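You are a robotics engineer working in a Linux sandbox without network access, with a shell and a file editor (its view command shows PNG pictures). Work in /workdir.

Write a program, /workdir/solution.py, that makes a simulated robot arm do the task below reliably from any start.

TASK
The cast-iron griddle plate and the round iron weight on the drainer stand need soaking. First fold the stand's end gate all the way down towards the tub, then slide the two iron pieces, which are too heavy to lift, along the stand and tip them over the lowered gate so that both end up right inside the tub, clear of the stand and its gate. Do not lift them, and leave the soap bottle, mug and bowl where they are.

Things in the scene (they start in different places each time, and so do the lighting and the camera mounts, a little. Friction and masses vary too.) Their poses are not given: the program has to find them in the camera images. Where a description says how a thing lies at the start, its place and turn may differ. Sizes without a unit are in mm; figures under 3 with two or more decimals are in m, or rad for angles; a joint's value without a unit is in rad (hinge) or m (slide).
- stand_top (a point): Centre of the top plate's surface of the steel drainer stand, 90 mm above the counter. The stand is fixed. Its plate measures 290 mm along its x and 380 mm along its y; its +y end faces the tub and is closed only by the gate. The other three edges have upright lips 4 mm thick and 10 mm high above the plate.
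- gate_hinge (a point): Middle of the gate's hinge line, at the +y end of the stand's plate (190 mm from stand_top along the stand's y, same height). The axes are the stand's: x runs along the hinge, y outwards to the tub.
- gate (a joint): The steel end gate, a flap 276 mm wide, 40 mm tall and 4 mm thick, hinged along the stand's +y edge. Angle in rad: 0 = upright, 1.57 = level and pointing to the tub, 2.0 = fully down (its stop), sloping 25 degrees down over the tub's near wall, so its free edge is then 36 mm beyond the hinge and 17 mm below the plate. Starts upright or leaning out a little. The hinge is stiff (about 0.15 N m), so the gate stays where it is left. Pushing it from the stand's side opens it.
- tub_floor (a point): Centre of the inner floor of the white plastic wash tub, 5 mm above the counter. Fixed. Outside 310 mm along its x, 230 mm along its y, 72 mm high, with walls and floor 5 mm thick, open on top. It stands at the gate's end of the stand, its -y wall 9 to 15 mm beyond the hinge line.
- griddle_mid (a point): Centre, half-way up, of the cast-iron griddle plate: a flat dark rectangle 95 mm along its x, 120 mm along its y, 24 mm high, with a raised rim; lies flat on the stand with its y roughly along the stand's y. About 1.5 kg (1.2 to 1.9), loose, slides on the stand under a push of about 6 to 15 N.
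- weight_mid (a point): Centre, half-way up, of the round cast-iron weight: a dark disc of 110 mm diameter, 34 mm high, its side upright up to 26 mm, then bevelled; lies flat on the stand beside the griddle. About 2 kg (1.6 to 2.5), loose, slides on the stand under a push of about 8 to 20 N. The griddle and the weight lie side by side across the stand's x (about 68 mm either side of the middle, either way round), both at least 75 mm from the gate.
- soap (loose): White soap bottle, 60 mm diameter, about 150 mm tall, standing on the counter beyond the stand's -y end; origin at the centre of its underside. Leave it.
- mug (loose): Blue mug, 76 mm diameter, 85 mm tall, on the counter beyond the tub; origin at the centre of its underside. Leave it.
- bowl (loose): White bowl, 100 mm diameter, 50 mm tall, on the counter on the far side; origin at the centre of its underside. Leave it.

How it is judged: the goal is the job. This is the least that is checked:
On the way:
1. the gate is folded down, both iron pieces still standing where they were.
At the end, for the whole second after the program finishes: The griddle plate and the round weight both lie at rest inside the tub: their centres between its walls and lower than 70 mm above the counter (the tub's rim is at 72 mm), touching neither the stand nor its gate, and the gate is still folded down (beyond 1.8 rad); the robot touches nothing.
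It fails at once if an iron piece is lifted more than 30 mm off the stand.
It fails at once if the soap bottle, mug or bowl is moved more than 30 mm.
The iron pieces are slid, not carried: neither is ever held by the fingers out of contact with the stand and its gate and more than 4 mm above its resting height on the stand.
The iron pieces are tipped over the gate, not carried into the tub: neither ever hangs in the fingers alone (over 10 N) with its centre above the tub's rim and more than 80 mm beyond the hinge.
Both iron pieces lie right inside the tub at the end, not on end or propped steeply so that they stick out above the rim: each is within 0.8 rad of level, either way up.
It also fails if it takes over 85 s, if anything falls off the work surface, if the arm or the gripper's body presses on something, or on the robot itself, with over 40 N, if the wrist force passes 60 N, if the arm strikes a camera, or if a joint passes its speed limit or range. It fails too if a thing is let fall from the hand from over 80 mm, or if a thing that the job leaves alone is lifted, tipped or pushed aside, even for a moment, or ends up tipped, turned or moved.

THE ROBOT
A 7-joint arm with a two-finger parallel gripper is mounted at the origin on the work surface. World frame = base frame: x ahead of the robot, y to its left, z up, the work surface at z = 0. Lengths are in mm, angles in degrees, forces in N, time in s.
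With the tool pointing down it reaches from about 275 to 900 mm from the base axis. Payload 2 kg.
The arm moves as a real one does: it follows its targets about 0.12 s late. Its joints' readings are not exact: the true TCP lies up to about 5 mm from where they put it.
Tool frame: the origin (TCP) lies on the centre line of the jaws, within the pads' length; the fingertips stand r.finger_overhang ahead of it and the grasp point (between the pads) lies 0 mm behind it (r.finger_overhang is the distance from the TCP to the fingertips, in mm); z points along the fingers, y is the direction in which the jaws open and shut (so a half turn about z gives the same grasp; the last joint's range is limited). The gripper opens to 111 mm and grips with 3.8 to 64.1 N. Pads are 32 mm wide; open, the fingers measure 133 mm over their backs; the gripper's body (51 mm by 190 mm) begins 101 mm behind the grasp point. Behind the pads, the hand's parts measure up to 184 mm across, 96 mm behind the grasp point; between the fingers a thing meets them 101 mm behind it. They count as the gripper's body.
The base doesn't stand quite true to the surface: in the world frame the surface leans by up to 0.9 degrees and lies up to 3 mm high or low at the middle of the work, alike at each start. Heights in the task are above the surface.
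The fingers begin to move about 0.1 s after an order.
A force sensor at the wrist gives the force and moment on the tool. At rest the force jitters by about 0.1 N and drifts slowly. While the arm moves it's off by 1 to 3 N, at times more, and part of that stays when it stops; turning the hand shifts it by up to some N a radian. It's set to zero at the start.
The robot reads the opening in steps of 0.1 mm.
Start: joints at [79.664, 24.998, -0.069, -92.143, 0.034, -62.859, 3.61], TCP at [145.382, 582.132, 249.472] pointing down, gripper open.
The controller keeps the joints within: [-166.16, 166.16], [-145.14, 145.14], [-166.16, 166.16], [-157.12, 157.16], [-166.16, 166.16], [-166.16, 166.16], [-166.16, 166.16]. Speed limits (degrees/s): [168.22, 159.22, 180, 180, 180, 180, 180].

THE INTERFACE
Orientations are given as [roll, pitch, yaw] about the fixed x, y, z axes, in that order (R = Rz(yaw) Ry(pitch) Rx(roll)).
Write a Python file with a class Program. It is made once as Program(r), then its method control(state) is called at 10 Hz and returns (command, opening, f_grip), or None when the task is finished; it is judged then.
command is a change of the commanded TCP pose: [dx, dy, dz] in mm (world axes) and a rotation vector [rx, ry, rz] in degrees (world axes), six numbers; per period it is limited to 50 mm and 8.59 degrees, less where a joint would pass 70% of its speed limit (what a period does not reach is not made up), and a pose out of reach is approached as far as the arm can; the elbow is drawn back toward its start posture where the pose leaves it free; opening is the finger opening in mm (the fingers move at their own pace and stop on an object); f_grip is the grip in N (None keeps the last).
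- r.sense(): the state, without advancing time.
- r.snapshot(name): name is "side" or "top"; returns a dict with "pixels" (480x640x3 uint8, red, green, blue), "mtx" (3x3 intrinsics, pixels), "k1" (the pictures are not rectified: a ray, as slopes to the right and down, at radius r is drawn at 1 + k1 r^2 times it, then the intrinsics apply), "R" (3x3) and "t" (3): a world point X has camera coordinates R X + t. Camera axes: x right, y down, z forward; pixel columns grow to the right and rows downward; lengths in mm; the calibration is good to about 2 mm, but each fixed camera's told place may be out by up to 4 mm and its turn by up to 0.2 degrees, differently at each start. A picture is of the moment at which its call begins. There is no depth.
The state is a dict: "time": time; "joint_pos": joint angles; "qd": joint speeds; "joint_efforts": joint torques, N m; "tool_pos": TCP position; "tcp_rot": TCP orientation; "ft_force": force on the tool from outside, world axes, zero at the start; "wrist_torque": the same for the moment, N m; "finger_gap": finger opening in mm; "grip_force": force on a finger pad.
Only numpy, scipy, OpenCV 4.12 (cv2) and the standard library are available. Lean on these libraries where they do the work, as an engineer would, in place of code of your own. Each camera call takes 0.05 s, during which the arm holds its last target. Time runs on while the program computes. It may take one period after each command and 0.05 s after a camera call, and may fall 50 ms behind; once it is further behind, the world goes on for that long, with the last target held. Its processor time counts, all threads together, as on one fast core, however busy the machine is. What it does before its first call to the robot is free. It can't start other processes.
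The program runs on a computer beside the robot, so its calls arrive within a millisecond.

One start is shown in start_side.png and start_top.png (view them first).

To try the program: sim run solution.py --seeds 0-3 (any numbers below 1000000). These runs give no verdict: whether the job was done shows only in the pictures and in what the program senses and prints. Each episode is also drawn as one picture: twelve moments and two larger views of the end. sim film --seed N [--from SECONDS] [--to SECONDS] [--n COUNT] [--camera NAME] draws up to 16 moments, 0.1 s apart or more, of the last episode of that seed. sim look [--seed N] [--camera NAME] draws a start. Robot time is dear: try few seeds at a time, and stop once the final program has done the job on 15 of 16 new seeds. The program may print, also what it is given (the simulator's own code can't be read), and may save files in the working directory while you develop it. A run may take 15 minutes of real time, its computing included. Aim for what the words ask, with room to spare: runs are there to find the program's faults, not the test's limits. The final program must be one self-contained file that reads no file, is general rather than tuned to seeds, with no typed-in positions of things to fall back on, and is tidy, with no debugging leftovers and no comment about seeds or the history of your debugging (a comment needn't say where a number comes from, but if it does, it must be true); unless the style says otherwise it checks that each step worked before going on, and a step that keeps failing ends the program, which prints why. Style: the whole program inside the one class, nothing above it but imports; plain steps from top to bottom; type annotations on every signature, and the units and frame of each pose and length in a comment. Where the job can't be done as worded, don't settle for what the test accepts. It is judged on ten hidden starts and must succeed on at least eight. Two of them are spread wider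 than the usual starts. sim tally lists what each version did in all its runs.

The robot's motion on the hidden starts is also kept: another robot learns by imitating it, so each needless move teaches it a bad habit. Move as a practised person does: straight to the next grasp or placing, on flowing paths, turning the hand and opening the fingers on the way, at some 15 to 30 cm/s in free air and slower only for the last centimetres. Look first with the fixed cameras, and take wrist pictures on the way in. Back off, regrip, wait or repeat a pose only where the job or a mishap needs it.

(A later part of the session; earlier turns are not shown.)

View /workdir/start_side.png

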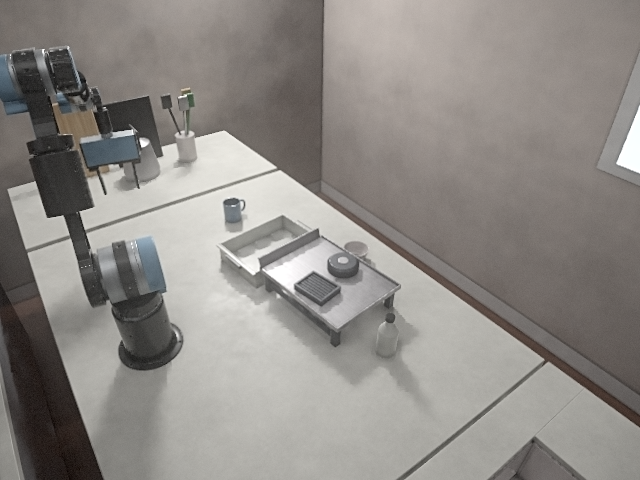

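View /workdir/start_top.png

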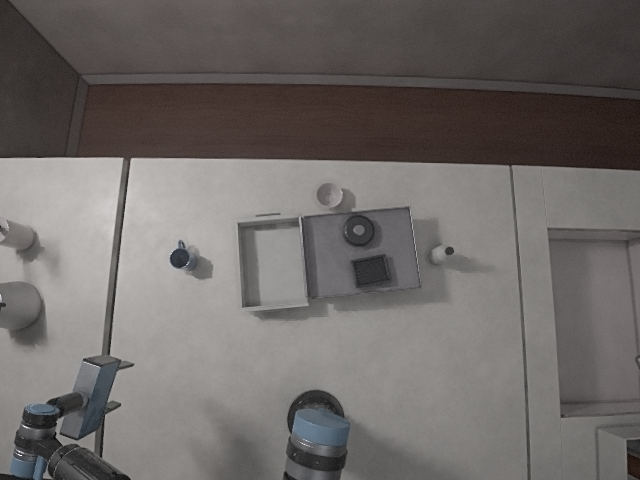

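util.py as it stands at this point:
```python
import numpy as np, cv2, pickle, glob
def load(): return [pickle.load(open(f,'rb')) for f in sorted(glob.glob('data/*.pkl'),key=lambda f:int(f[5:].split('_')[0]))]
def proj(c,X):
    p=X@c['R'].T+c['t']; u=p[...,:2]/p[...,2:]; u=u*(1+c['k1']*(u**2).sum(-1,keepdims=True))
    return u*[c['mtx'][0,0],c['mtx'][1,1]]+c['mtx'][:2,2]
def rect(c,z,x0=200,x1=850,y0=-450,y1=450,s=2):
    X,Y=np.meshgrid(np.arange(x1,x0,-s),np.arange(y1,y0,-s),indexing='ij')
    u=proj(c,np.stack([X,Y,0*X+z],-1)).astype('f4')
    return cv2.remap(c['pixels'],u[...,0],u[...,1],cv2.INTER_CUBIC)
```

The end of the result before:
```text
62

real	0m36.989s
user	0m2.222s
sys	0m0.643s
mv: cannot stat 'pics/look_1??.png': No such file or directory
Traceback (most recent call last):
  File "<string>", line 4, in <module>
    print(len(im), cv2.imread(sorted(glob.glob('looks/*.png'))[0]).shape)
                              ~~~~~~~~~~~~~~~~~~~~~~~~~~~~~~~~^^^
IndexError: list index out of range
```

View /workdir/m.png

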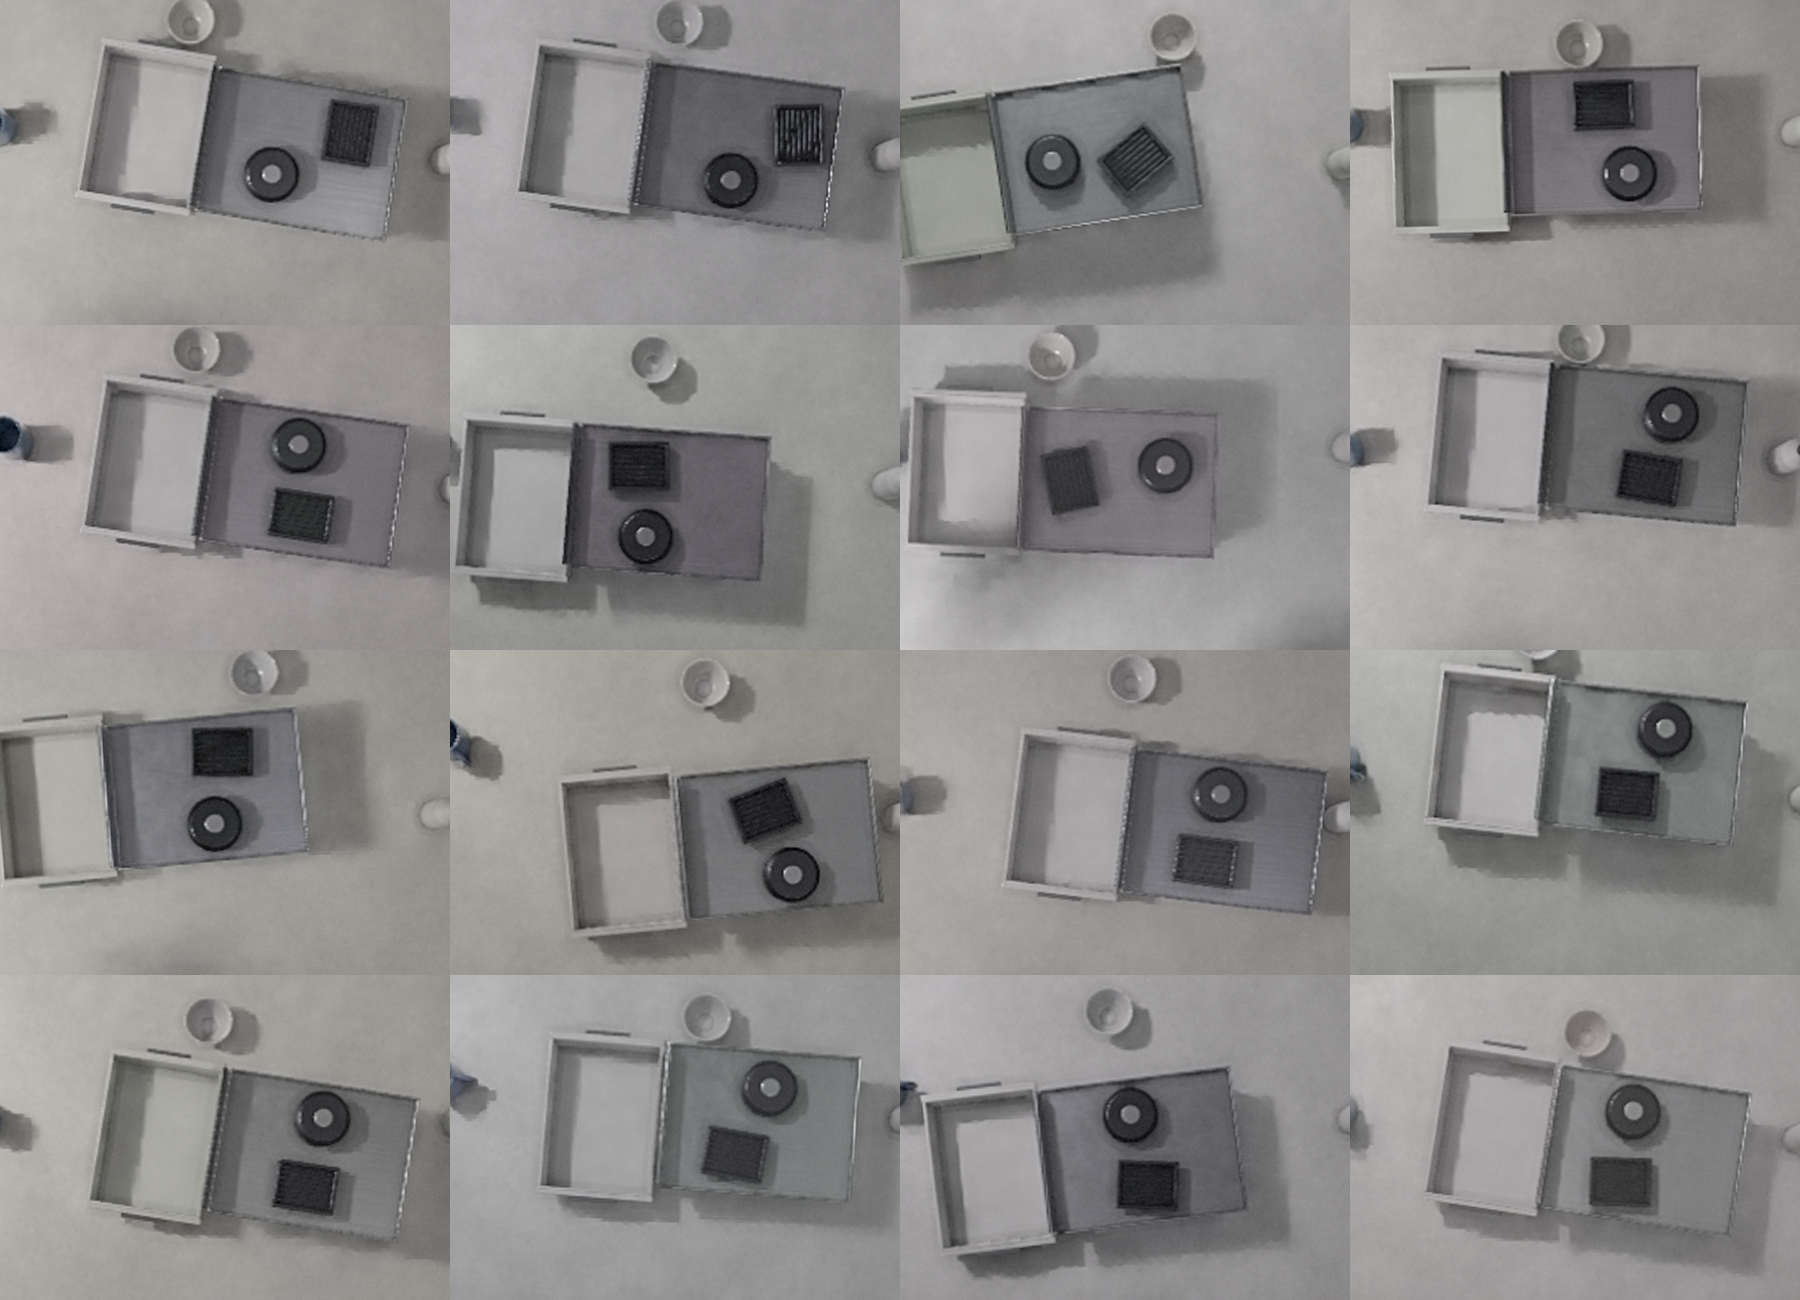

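```bash
cd /workdir; rm pics/look_1.png pics/look_2.png; mv pics/look_*.png looks/; python3 -c "
import cv2,glob,numpy as np
im=[cv2.imread(f)[165:345,190:490] for f in sorted(glob.glob('looks/*.png'))]
print(len(im), cv2.imread(sorted(glob.glob('looks/*.png'))[0]).shape)
cv2.imwrite('m.png',np.vstack([np.hstack(im[i:i+6]) for i in range(0,60,6)]))"
```

View /workdir/m.png

```text
60 (480, 640, 3)
```

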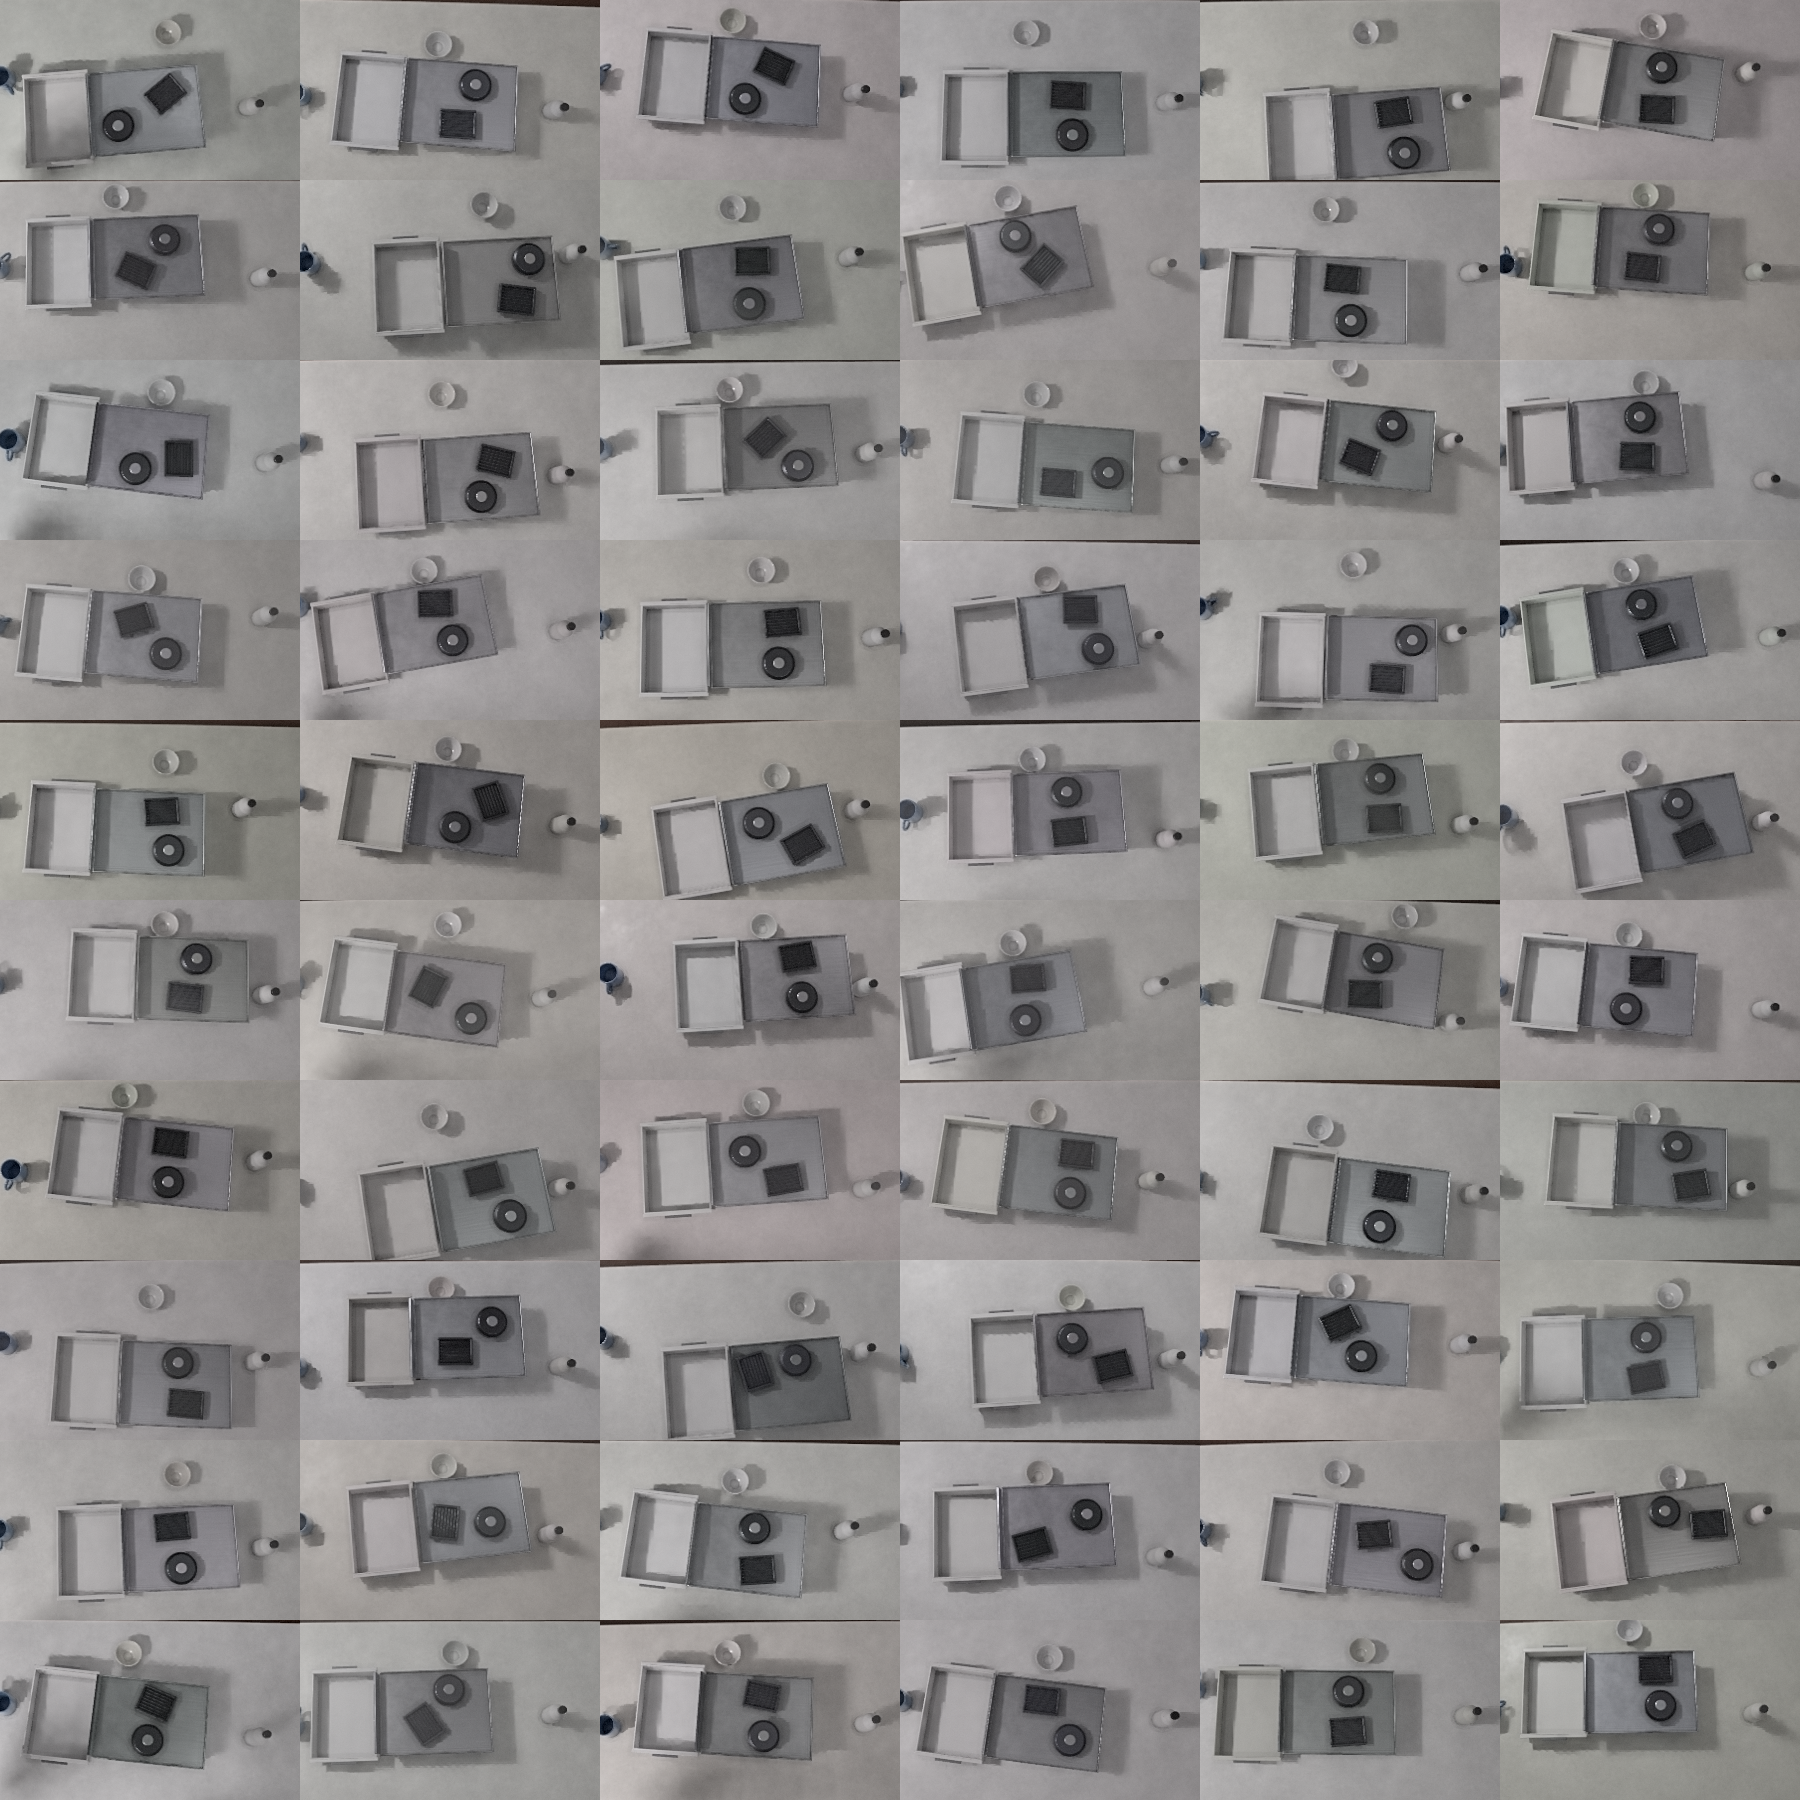

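```bash
cd /workdir; cat > p_head.py <<'E'
from collections.abc import Callable, Generator

import cv2
import numpy as np
from scipy.ndimage import map_coordinates
from scipy.optimize import least_squares, minimize
from scipy.spatial.transform import Rotation


class Program:
    """Folds the gate down, then pushes each iron piece over it with two spread fingertips.

    Lengths are in mm, angles in rad, forces in N and time in s. Unless a comment says "world",
    everything is in the stand frame: origin at the middle of the hinge, x along the hinge,
    y towards the tub, z up from the plate.
    A planar pose is [x, y, turn about z].
    A hand pose is [x, y, z of the fingertips, heading, finger gap]. The fingers point down, and at
    heading 0 they stand side by side along x, ready to push along +y.
    """

    # The scene (mm, stand frame).
    PLATE_HEIGHT = 90.0  # above the counter
    PLATE_HALF_WIDTH = 145.0
    PLATE_LENGTH = 380.0
    LIP_THICKNESS = 4.0
    GATE_EDGE_Y = 36.0  # free edge of the lowered gate
    TUB_FAR_Y = 237.0  # inside of the far wall
    TUB_FLOOR_Z = -85.0
    HALF_SIZE = {"griddle": (47.5, 60.0), "weight": (55.0, 55.0)}  # along the piece's own x, y
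    SIDE_HEIGHT = {"griddle": 24.0, "weight": 26.0}

E
cat > p_vision.py <<'E'
    # ------------------------------------------------------------------ geometry

    @staticmethod
    def _place(pose: np.ndarray, points: np.ndarray) -> np.ndarray:
        """Points (..., 2) given in the frame of planar poses (..., 3), in the parent frame (mm)."""
        cos, sin = np.cos(pose[..., 2]), np.sin(pose[..., 2])
        x, y = points[..., 0], points[..., 1]
        return np.stack([pose[..., 0] + cos * x - sin * y, pose[..., 1] + sin * x + cos * y], -1)

    @staticmethod
    def _box_outline(half_x: float, half_y: float, count: int) -> tuple[np.ndarray, np.ndarray]:
        """Points round a rectangle (mm, about its centre) and their outward normals."""
        normals = np.repeat([[1.0, 0.0], [0.0, 1.0], [-1.0, 0.0], [0.0, -1.0]], count // 4, axis=0)
        along = np.tile(np.linspace(-1, 1, count // 4), 4)[:, None] * normals[:, ::-1]
        return (normals + along) * [half_x, half_y], normals

    def _outline(self, name: str, count: int) -> tuple[np.ndarray, np.ndarray]:
        """Points round a piece (mm, its own frame) and their outward normals."""
        if name == "griddle":
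            return self._box_outline(*self.HALF_SIZE[name], count)
        angles = np.linspace(0, 2 * np.pi, count, endpoint=False)
        normals = np.column_stack([np.cos(angles), np.sin(angles)])
        return normals * self.HALF_SIZE[name], normals

    def _distance(self, name: str, pose: np.ndarray, points: np.ndarray) -> np.ndarray:
        """Distance (mm, negative inside) of points from a piece at a planar pose, stand frame."""
        local = self._place(np.array([0.0, 0.0, -pose[2]]), points - pose[:2])
        if name == "weight":
            return np.linalg.norm(local, axis=-1) - self.HALF_SIZE[name][0]
        beyond = np.abs(local) - self.HALF_SIZE[name]
        return np.linalg.norm(np.maximum(beyond, 0), axis=-1) + np.minimum(beyond.max(-1), 0)

    @staticmethod
    def _grid(x_range: tuple[float, float], y_range: tuple[float, float], step: float) -> np.ndarray:
        """A grid of points (mm), x changing down the rows and y along them."""
        return np.stack(np.meshgrid(np.arange(*x_range, step), np.arange(*y_range, step), indexing="ij"), -1)

    # ------------------------------------------------------------------ seeing

    def _look(self, camera: str) -> dict:
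        """A snapshot with its log brightness added, in which contrast doesn't depend on the light."""
        view = dict(self.r.snapshot(camera))
        view["shade"] = np.log(cv2.cvtColor(view["pixels"], cv2.COLOR_RGB2GRAY).astype(np.float32) + 20)
        return view

    def _shade(self, view: dict, points: np.ndarray, z: float | np.ndarray) -> np.ndarray:
        """Log brightness seen at world points (..., 2) lying z above the plate's level (mm)."""
        height = np.broadcast_to(z + self.PLATE_HEIGHT, points.shape[:-1])[..., None]
        ray = np.concatenate([points, height], -1) @ view["R"].T + view["t"]
        slopes = ray[..., :2] / ray[..., 2:]
        slopes *= 1 + view["k1"] * (slopes[..., :1] ** 2 + slopes[..., 1:] ** 2)
        pixel = slopes @ view["mtx"][:2, :2].T + view["mtx"][:2, 2]
        return map_coordinates(view["shade"], [pixel[..., 1], pixel[..., 0]], order=1, mode="nearest")

    @staticmethod
    def _refine(score: Callable[[np.ndarray], float], pose: np.ndarray) -> tuple[np.ndarray, float]:
        """The planar pose near a rough one (same frame) that scores highest, and its score."""
        simplex = pose + np.vstack([np.zeros(3), np.diag([3.0, 3.0, 0.02])])
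        fit = minimize(lambda p: -score(p), pose, method="Nelder-Mead",
                       options={"initial_simplex": simplex, "xatol": 0.1, "fatol": 1e-3})
        return fit.x, -fit.fun

    def _find_stand(self, view: dict) -> np.ndarray | None:
        """The stand frame as a world planar pose, from the edges of the plate and the tub."""
        step = 4.0  # mm per cell of the search, which covers the arm's reach ahead of it
        grid = self._grid((-400, 400), (-600, 600), step)
        wide, long = round(2 * self.PLATE_HALF_WIDTH / step), round(self.PLATE_LENGTH / step)
        tub = long + round(self.TUB_FAR_Y / step)
        guesses = []
        for turn in np.radians(np.arange(-36, 37, 2)):
            frame = np.array([550.0, 0.0, turn])  # world
            image = self._shade(view, self._place(frame, grid), 5.0)
            edges = [cv2.blur(np.minimum(np.abs(g), 0.08), (3, 3)) for g in np.gradient(image)]
            sides = cv2.blur(edges[0], (long, 1), anchor=(0, 0))[:, :-tub]
            ends = cv2.blur(edges[1], (1, wide), anchor=(0, 0))[:-wide]
            lighter = cv2.blur(image, (tub - long, wide), anchor=(0, 0))[:-wide, long:long - tub] \
                - cv2.blur(image, (long, wide), anchor=(0, 0))[:-wide, :-tub]
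            total = sides[:-wide] + sides[wide:] + ends[:, :-tub] + ends[:, long:long - tub] + ends[:, tub:]
            _, best, _, (column, row) = cv2.minMaxLoc(total + np.minimum(lighter, 0.15))
            hinge = grid[row, column + long] + [wide * step / 2, 0]
            guesses.append((best, np.append(self._place(frame, hinge), turn)))

        points, normals = self._box_outline(self.PLATE_HALF_WIDTH - 2, self.PLATE_LENGTH / 2 - 2, 240)
        lips = normals[:, 1] <= 0  # not the gate, whose lean is unknown
        across = np.arange(-4.5, 5, 1.5)[:, None, None] * normals[lips]
        bands = points[lips] - [0, self.PLATE_LENGTH / 2] + across
        weights = np.array([1, 2, 3, 3, 2, 1]) / 12

        def edge_strength(pose: np.ndarray) -> float:
            steps = np.abs(np.diff(self._shade(view, self._place(pose, bands), 7.0), axis=0))
            return float(np.sqrt(weights @ steps).mean())

        pose, strength = self._refine(edge_strength, max(guesses, key=lambda g: g[0])[1])
        self.dbg = strength  #DBG
        return pose if strength > 0.13 else None

    def _find_piece(self, view: dict, name: str, y_range: tuple[float, float],
                    floor: float) -> tuple[np.ndarray, float]:
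        """Best planar pose (stand frame) of a piece lying level at z = floor within y_range (mm),
        and the share of its outline that shows as a dark-to-light edge."""
        step = 3.0  # mm per cell
        patch = self._grid((-87, 88), (-87, 88), step)
        grid = self._grid((-195, 196), (y_range[0] - 50, y_range[1] + 50), step)
        image = self._shade(view, self._place(self.stand, grid), floor + self.SIDE_HEIGHT[name] / 2)
        guesses = []
        for turn in np.radians(np.arange(-90, 90, 6) if name == "griddle" else [0]):
            distance = self._distance(name, np.array([0.0, 0.0, turn]), patch)
            outside, inside = (distance > 0) & (distance < 9), (distance < 0) & (distance > -12)
            template = (outside / outside.sum() - inside / inside.sum()).astype(np.float32)
            _, best, _, (column, row) = cv2.minMaxLoc(cv2.matchTemplate(image, template, cv2.TM_CCORR))
            guesses.append((best, np.append(grid[row, column] - patch[0, 0], turn)))

        points, normals = self._outline(name, 96)
        bands = points + np.array([-3.5, -1.5, 1.5, 3.5])[:, None, None] * normals
        camera = (-view["R"].T @ view["t"])[:2]  # world

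        def contrast(pose: np.ndarray) -> np.ndarray:
            world = self._place(self.stand, self._place(pose, bands))
            faces_camera = np.sum((world[3] - world[0]) * (camera - world[0]), -1) > 0
            shade = self._shade(view, world, floor + np.where(faces_camera, 0, self.SIDE_HEIGHT[name]))
            return shade[2:].mean(0) - shade[:2].mean(0)

        pose, _ = self._refine(lambda p: float(np.tanh(2 * contrast(p)).mean()),
                               max(guesses, key=lambda g: g[0])[1])
        return pose, float(np.mean(contrast(pose) > 0.08))

E
cat p_head.py p_vision.py > v.py; cat > tv.py <<'E'
from util import *
import v,time,sys
D=load()
P=v.Program.__new__(v.Program)
class R:
    def snapshot(s,n): return s.d[n][0]
P.r=R()
print([ (round(d['top'][0]['mtx'][0,0]),(-d['top'][0]['R'].T@d['top'][0]['t']).round()) for d in D])
c0=dict(D[0]['top'][0])
for f in sorted(glob.glob('looks/*.png')): D.append({'top':[dict(c0,pixels=cv2.imread(f)[...,::-1].copy())]})
ims=[];L=[]
for i,d in enumerate(D):
    P.r.d=d
    if i>=16:
        b=[]
        for f in np.arange(365,405,4):
            m=c0['mtx'].copy(); m[0,0]=m[1,1]=f; d['top'][0]['mtx']=m; P._find_stand(P._look('top')); b.append((P.dbg,m))
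        d['top'][0]['mtx']=max(b,key=lambda a:a[0])[1]
    t=time.process_time(); vw=P._look('top'); P.stand=P._find_stand(vw); t1=time.process_time()
    res={n:P._find_piece(vw,n,(-380,0),0) for n in P.HALF_SIZE}
    print(i,P.stand.round(2),round(P.dbg,3),[(a.round(1),round(b,2)) for a,b in res.values()],round(t1-t,2),round(time.process_time()-t1,2))
    L.append((P.stand,{n:a[0] for n,a in res.items()}))
    g=P._grid((-170,170),(-400,260),2); im=np.exp(P._shade(vw,P._place(P.stand,g),10.))-20
    im=cv2.cvtColor(np.clip(im*1.3,0,255).astype('u1'),cv2.COLOR_GRAY2BGR)
    pts=[P._place(a[0],P._outline(n,32)[0]) for n,a in res.items()]+[P._box_outline(145,190,40)[0]-[0,190]]
    for p in np.vstack(pts): cv2.circle(im,(round((p[1]+400)/2),round((p[0]+170)/2)),1,(0,0,255),-1)
    ims.append(im)
pickle.dump(L,open('layouts.pkl','wb')); pickle.dump(D,open('all.pkl','wb'))
ims+= [ims[0]*0]*2
cv2.imwrite('m.png',np.vstack([np.hstack(ims[i:i+6]) for i in range(0,78,6)]))
E
OMP_NUM_THREADS=1 python3 tv.py
```

View /workdir/m.png

```text
[(382, array([ 397.,   17., 1380.])), (382, array([ 392.,   45., 1406.])), (382, array([ 382.,   27., 1403.])), (382, array([ 405.,   28., 1407.])), (382, array([ 383.,   14., 1407.])), (382, array([ 391.,   39., 1394.])), (382, array([ 419.,   13., 1395.])), (382, array([ 379.,   18., 1386.])), (382, array([ 413.,   37., 1397.])), (382, array([ 390.,   26., 1407.])), (382, array([ 418.,   19., 1412.])), (382, array([ 401.,   34., 1396.])), (382, array([ 389.,   19., 1413.])), (382, array([ 415.,   24., 1408.])), (382, array([ 412.,   25., 1399.])), (382, array([ 387.,   32., 1407.]))]
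0 [ 5.7123e+02  3.5980e+01 -1.7000e-01] 0.252 [(array([  57.4, -276.6,   -1.6]), 1.0), (array([ -49.4, -136. ,    0. ]), 1.0)] 0.48 0.05
1 [ 5.8306e+02  6.2190e+01 -1.4000e-01] 0.326 [(array([  37.4, -311. ,   -1.4]), 0.72), (array([ -70.9, -181. ,   -0. ]), 0.95)] 0.42 0.05
2 [5.2054e+02 2.4017e+02 1.6000e-01] 0.315 [(array([ -35.4, -258.5,    0.5]), 0.85), (array([-11. , -96.2,   0. ]), 1.0)] 0.37 0.04
3 [5.6346e+02 1.3228e+02 3.0000e-02] 0.289 [(array([  68.3, -192.8,    0. ]), 0.99), (array([ -69.2, -235.8,    0. ]), 1.0)] 0.37 0.04
4 [ 5.6098e+02  3.1410e+01 -1.4000e-01] 0.289 [(array([ -66., -195.,   -0.]), 0.96), (array([  69.7, -166.1,    0. ]), 0.96)] 0.38 0.04
5 [ 5.1025e+02  1.9988e+02 -7.0000e-02] 0.263 [(array([ 6.400e+01, -1.244e+02,  1.000e-01]), 0.91), (array([ -72.8, -146.5,    0. ]), 1.0)] 0.38 0.04
6 [ 5.4287e+02  1.9995e+02 -4.0000e-02] 0.21 [(array([  0.1, -90.3,  -1.3]), 0.99), (array([  35.6, -277.1,    0. ]), 1.0)] 0.37 0.04
7 [ 6.248e+02  4.891e+01 -9.000e-02] 0.29 [(array([-6.480e+01, -2.026e+02, -1.000e-01]), 0.99), (array([  61.6, -232.1,    0. ]), 1.0)] 0.38 0.04
8 [5.5348e+02 2.2867e+02 1.0000e-01] 0.261 [(array([ 6.830e+01, -2.307e+02, -1.000e-01]), 0.99), (array([ -72.1, -200.8,    0. ]), 1.0)] 0.37 0.04
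9 [ 4.5584e+02 -1.8570e+01  9.0000e-02] 0.247 [(array([  56.5, -163.8,    0.3]), 1.0), (array([ -73.3, -204.2,   -0. ]), 1.0)] 0.38 0.04
10 [ 5.0849e+02 -1.0100e+01 -1.2000e-01] 0.26 [(array([ -62.8, -160.6,   -0. ]), 0.86), (array([  70.2, -168. ,    0. ]), 1.0)] 0.35 0.04
11 [ 6.4413e+02  5.2070e+01 -1.1000e-01] 0.278 [(array([ -67.1, -163.4,    0. ]), 0.99), (array([  66.7, -220.5,    0. ]), 1.0)] 0.36 0.04
12 [ 5.206e+02  1.396e+01 -1.600e-01] 0.255 [(array([ -67.5, -187.5,   -0. ]), 0.99), (array([  71.1, -195.5,    0. ]), 1.0)] 0.35 0.05
13 [ 5.6892e+02  2.0240e+01 -7.0000e-02] 0.245 [(array([-6.950e+01, -1.445e+02, -1.000e-01]), 0.96), (array([  65.5, -200.8,   -0. ]), 1.0)] 0.34 0.03
14 [4.7588e+02 1.5566e+02 1.3000e-01] 0.272 [(array([ -71.1, -193.1,   -0.2]), 1.0), (array([  70.7, -175.2,    0. ]), 1.0)] 0.35 0.03
15 [ 5.2659e+02  4.7880e+01 -1.4000e-01] 0.238 [(array([-7.020e+01, -1.485e+02,  1.000e-01]), 1.0), (array([  69.7, -152.3,   -0. ]), 1.0)] 0.36 0.04
16 [4.9153e+02 1.2780e+02 7.0000e-02] 0.236 [(array([  53.1, -264.6,    0.6]), 1.0), (array([-44.9, -90. ,  -0. ]), 1.0)] 0.41 0.05
17 [ 5.4912e+02  8.0680e+01 -8.0000e-02] 0.281 [(array([ -71.4, -187.4,    0. ]), 0.99), (array([  63.9, -235.6,   -0. ]), 1.0)] 0.43 0.05
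18 [ 6.2781e+02  6.3910e+01 -9.0000e-02] 0.292 [(array([  51. , -221.3,   -0.4]), 1.0), (array([ -69.1, -127. ,    0. ]), 1.0)] 0.37 0.04
19 [499.85  58.51  -0.  ] 0.327 [(array([ 6.060e+01, -1.952e+02, -1.000e-01]), 1.0), (array([ -71.8, -203.1,   -0. ]), 1.0)] 0.5 0.04
20 [ 4.2061e+02 -1.6420e+01  7.0000e-02] 0.293 [(array([ 6.610e+01, -2.178e+02,  1.000e-01]), 0.75), (array([ -70.7, -230.2,   -0. ]), 1.0)] 0.28 0.03
21 [ 6.1225e+02  6.4340e+01 -1.8000e-01] 0.259 [(array([-6.860e+01, -1.776e+02,  1.000e-01]), 0.99), (array([  73.1, -167.2,   -0. ]), 0.93)] 0.54 0.06
22 [6.2228e+02 1.2006e+02 4.0000e-02] 0.272 [(array([ -53.1, -148.9,   -0.5]), 0.97), (array([  51.9, -251.5,    0. ]), 0.9)] 0.45 0.05
23 [ 5.3479e+02 -5.6520e+01  5.0000e-02] 0.273 [(array([-6.980e+01, -2.367e+02, -2.000e-01]), 0.97), (array([  65.3, -289.2,    0. ]), 1.0)] 0.38 0.04
24 [5.1309e+02 1.4203e+02 1.2000e-01] 0.279 [(array([ 6.710e+01, -2.383e+02, -1.000e-01]), 0.99), (array([ -73.8, -203. ,   -0. ]), 1.0)] 0.46 0.03
25 [5.9588e+02 1.8180e+02 1.8000e-01] 0.226 [(array([ -44.6, -227.6,    0.6]), 0.85), (array([  72.3, -155. ,   -0. ]), 0.99)] 0.46 0.05
26 [ 4.8911e+02  1.1625e+02 -4.0000e-02] 0.294 [(array([ 6.650e+01, -1.634e+02, -1.000e-01]), 1.0), (array([ -71.2, -191.8,    0. ]), 1.0)] 0.5 0.05
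27 [ 6.6230e+02  1.0648e+02 -7.0000e-02] 0.268 [(array([ -62.5, -162.6,   -0. ]), 0.95), (array([  68.8, -206.7,    0. ]), 0.9)] 0.52 0.06
28 [ 6.0289e+02  1.1959e+02 -1.2000e-01] 0.235 [(array([ -16.8, -292.7,   -1.5]), 1.0), (array([ -68.1, -152. ,    0. ]), 1.0)] 0.56 0.06
29 [4.7431e+02 8.7000e+00 6.0000e-02] 0.278 [(array([  49.7, -246. ,   -0.3]), 1.0), (array([ -68. , -181.6,   -0. ]), 1.0)] 0.4 0.04
30 [5.8397e+02 1.4750e+01 4.0000e-02] 0.265 [(array([  28.6, -141.4,    0.7]), 0.74), (array([ -70.2, -244.1,   -0. ]), 1.0)] 0.36 0.04
31 [ 5.3506e+02  1.7430e+01 -7.0000e-02] 0.261 [(array([ -59.6, -125.5,   -0. ]), 0.88), (array([ -15.2, -288.3,    0. ]), 1.0)] 0.4 0.05
32 [ 6.1627e+02  7.3600e+00 -1.1000e-01] 0.294 [(array([ -49.9, -125.6,   -0.3]), 0.98), (array([  70.8, -223.3,    0. ]), 1.0)] 0.45 0.04
33 [6.0854e+02 1.8830e+02 9.0000e-02] 0.259 [(array([-7.080e+01, -2.152e+02, -1.000e-01]), 0.96), (array([  62.4, -235.8,    0. ]), 1.0)] 0.51 0.06
34 [ 5.7844e+02  1.3432e+02 -9.0000e-02] 0.229 [(array([  49.9, -152.7,    0.4]), 0.85), (array([ -58. , -266.2,    0. ]), 1.0)] 0.47 0.05
35 [5.6810e+02 1.6487e+02 1.7000e-01] 0.231 [(array([ 6.91e+01, -2.06e+02, -1.00e-01]), 0.99), (array([ -67.8, -239.3,    0. ]), 1.0)] 0.54 0.06
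36 [5.3008e+02 6.0560e+01 2.0000e-02] 0.295 [(array([ 7.020e+01, -2.472e+02,  1.000e-01]), 0.98), (array([ -66.3, -223.5,    0. ]), 1.0)] 0.32 0.05
37 [5.5135e+02 1.0580e+01 1.3000e-01] 0.256 [(array([ 7.25e+01, -2.05e+02, -1.00e-01]), 0.93), (array([ -71.9, -241.7,    0. ]), 1.0)] 0.54 0.06
38 [ 4.8459e+02  1.5200e+00 -3.0000e-02] 0.237 [(array([ -67.8, -203.3,   -0. ]), 1.0), (array([  64.7, -286.2,   -0. ]), 1.0)] 0.41 0.04
39 [5.7043e+02 1.2673e+02 1.5000e-01] 0.292 [(array([-6.440e+01, -2.238e+02,  2.000e-01]), 0.99), (array([  66.9, -183.9,    0. ]), 0.83)] 0.45 0.06
40 [ 5.1055e+02  1.1974e+02 -4.0000e-02] 0.257 [(array([ 7.150e+01, -2.357e+02,  1.000e-01]), 0.98), (array([ -60.5, -257.3,    0. ]), 1.0)] 0.39 0.05
41 [ 6.0789e+02  5.6890e+01 -1.3000e-01] 0.318 [(array([  37. , -275.2,   -1.1]), 0.93), (array([ -69.1, -156.5,    0. ]), 0.93)] 0.52 0.07
42 [4.678e+02 1.680e+00 1.700e-01] 0.27 [(array([ -52. , -248.4,    0.3]), 1.0), (array([  46.3, -113.9,    0. ]), 1.0)] 0.55 0.06
43 [5.6446e+02 5.0400e+01 3.0000e-02] 0.259 [(array([-6.670e+01, -1.907e+02,  1.000e-01]), 0.9), (array([  67. , -184.3,   -0. ]), 0.96)] 0.53 0.07
44 [6.0029e+02 2.7550e+01 1.0000e-01] 0.293 [(array([-7.41e+01, -2.18e+02, -1.00e-01]), 0.69), (array([  64.5, -213.8,    0. ]), 0.93)] 0.5 0.07
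45 [ 5.0521e+02 -2.5130e+01  1.8000e-01] 0.263 [(array([ -67.2, -191.3,    0.2]), 0.85), (array([  67.6, -156.7,    0. ]), 0.95)] 0.33 0.04
46 [ 6.2474e+02 -3.2160e+01 -4.0000e-02] 0.225 [(array([-6.490e+01, -1.603e+02, -1.000e-01]), 0.99), (array([  66.7, -196.7,    0. ]), 1.0)] 0.33 0.04
47 [ 5.7493e+02  1.2495e+02 -1.4000e-01] 0.214 [(array([  33.9, -123.4,    1.2]), 0.81), (array([ -57.2, -280.5,   -0. ]), 1.0)] 0.35 0.05
48 [ 6.1239e+02 -4.6960e+01  6.0000e-02] 0.24 [(array([ 7.020e+01, -1.985e+02,  1.000e-01]), 1.0), (array([ -71.9, -199.3,    0. ]), 1.0)] 0.33 0.04
49 [5.1472e+02 2.0481e+02 1.7000e-01] 0.204 [(array([ 6.880e+01, -2.193e+02, -1.000e-01]), 0.96), (array([ -71.4, -185.1,    0. ]), 0.92)] 0.33 0.04
50 [ 6.4874e+02 -1.1990e+01 -1.8000e-01] 0.272 [(array([-6.230e+01, -1.306e+02,  1.000e-01]), 0.78), (array([  66.2, -148.8,    0. ]), 0.99)] 0.33 0.04
51 [ 6.0340e+02  1.5213e+02 -1.0000e-01] 0.262 [(array([ 6.500e+01, -2.118e+02,  1.000e-01]), 0.98), (array([ -72.8, -152.3,    0. ]), 1.0)] 0.45 0.05
52 [ 6.2458e+02  2.8230e+01 -1.1000e-01] 0.26 [(array([  66.9, -166.2,   -0. ]), 1.0), (array([ -67.9, -167.9,    0. ]), 1.0)] 0.36 0.05
53 [ 4.5268e+02 -2.7340e+01  1.6000e-01] 0.244 [(array([ 6.870e+01, -1.735e+02,  1.000e-01]), 0.99), (array([ -67.9, -235.1,   -0. ]), 1.0)] 0.32 0.04
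54 [5.967e+02 5.112e+01 6.000e-02] 0.236 [(array([-6.690e+01, -2.339e+02,  1.000e-01]), 1.0), (array([  38.3, -110.9,    0. ]), 1.0)] 0.28 0.03
55 [ 5.9784e+02  8.3610e+01 -1.3000e-01] 0.265 [(array([  66.3, -246.8,   -0. ]), 0.78), (array([ -69.2, -233.2,    0. ]), 1.0)] 0.46 0.05
56 [ 4.8012e+02 -2.1380e+01 -1.3000e-01] 0.282 [(array([  68. , -186.3,   -0. ]), 0.97), (array([ -71.2, -156.1,   -0. ]), 1.0)] 0.43 0.05
57 [ 6.0478e+02  3.3260e+01 -5.0000e-02] 0.301 [(array([-6.4e+01, -2.6e+02,  2.0e-01]), 0.67), (array([  66. , -198.6,    0. ]), 0.91)] 0.35 0.04
58 [ 4.7042e+02  3.0200e+01 -4.0000e-02] 0.257 [(array([-6.480e+01, -2.247e+02, -1.000e-01]), 0.99), (array([  71.2, -195.3,   -0. ]), 1.0)] 0.41 0.04
59 [6.2051e+02 5.0070e+01 3.0000e-02] 0.3 [(array([ -50.4, -143.7,   -0. ]), 0.98), (array([  46.4, -270.8,    0. ]), 1.0)] 0.31 0.04
60 [ 4.5195e+02 -1.6430e+01  8.0000e-02] 0.281 [(array([ 92.4, -51.9,   0. ]), 0.59), (array([  73.1, -214.4,   -0. ]), 0.85)] 0.4 0.04
61 [ 5.6233e+02 -3.5480e+01  6.0000e-02] 0.248 [(array([-5.630e+01, -2.451e+02,  2.000e-01]), 1.0), (array([  46. , -116.2,   -0. ]), 0.97)] 0.41 0.04
62 [ 6.2798e+02  1.0786e+02 -8.0000e-02] 0.259 [(array([  54. , -151.2,    0.5]), 0.94), (array([ -53.3, -221.7,    0. ]), 1.0)] 0.45 0.06
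63 [5.4476e+02 1.4647e+02 4.0000e-02] 0.214 [(array([-6.820e+01, -2.054e+02,  2.000e-01]), 1.0), (array([  68.7, -211.4,    0. ]), 1.0)] 0.37 0.05
64 [5.1237e+02 5.3500e+00 3.0000e-02] 0.25 [(array([ 7.250e+01, -1.589e+02,  1.000e-01]), 1.0), (array([ -70. , -179.3,    0. ]), 1.0)] 0.41 0.04
65 [6.0723e+02 3.6020e+01 1.0000e-01] 0.258 [(array([-12.8, -97. ,   1.4]), 0.92), (array([ -28.2, -248.9,   -0. ]), 1.0)] 0.38 0.04
66 [ 5.3334e+02  1.2101e+02 -1.2000e-01] 0.238 [(array([-6.470e+01, -2.292e+02,  2.000e-01]), 0.99), (array([  74.3, -203. ,   -0. ]), 0.95)] 0.39 0.03
67 [5.8781e+02 8.9610e+01 4.0000e-02] 0.282 [(array([ -61.3, -101.5,    0.2]), 0.97), (array([  31.5, -289. ,   -0. ]), 1.0)] 0.36 0.03
68 [ 5.3474e+02 -1.6730e+01 -1.2000e-01] 0.264 [(array([  44.9, -140.5,    0.2]), 0.8), (array([ -40. , -289.3,   -0. ]), 1.0)] 0.57 0.06
69 [5.5391e+02 1.6150e+01 1.3000e-01] 0.311 [(array([ 5.300e+00, -3.003e+02, -1.000e-01]), 0.71), (array([  68.7, -149.8,    0. ]), 0.93)] 0.41 0.05
70 [ 5.6107e+02  1.1167e+02 -1.1000e-01] 0.275 [(array([  69.6, -203.7,   -0.3]), 0.88), (array([ -65.7, -183.9,    0. ]), 1.0)] 0.56 0.06
71 [5.6962e+02 1.6911e+02 3.0000e-02] 0.246 [(array([ -44.2, -156.7,   -1. ]), 0.78), (array([  68.9, -243.1,   -0. ]), 1.0)] 0.54 0.06
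72 [ 5.712e+02  8.898e+01 -6.000e-02] 0.242 [(array([ 6.960e+01, -2.044e+02, -2.000e-01]), 1.0), (array([ -70.8, -212.8,   -0. ]), 0.93)] 0.54 0.06
73 [ 5.6543e+02  1.3089e+02 -1.4000e-01] 0.293 [(array([  71.1, -171. ,    0. ]), 0.99), (array([ -50.3, -275.5,    0. ]), 1.0)] 0.42 0.04
74 [ 5.7657e+02  1.5715e+02 -1.0000e-02] 0.296 [(array([-6.66e+01, -2.25e+02,  1.00e-01]), 0.98), (array([  67.5, -224.1,    0. ]), 1.0)] 0.4 0.04
75 [6.4222e+02 1.4259e+02 2.0000e-02] 0.281 [(array([  78.9, -231.2,   -1.6]), 0.69), (array([ -53.9, -253.5,    0. ]), 1.0)] 0.56 0.06
```

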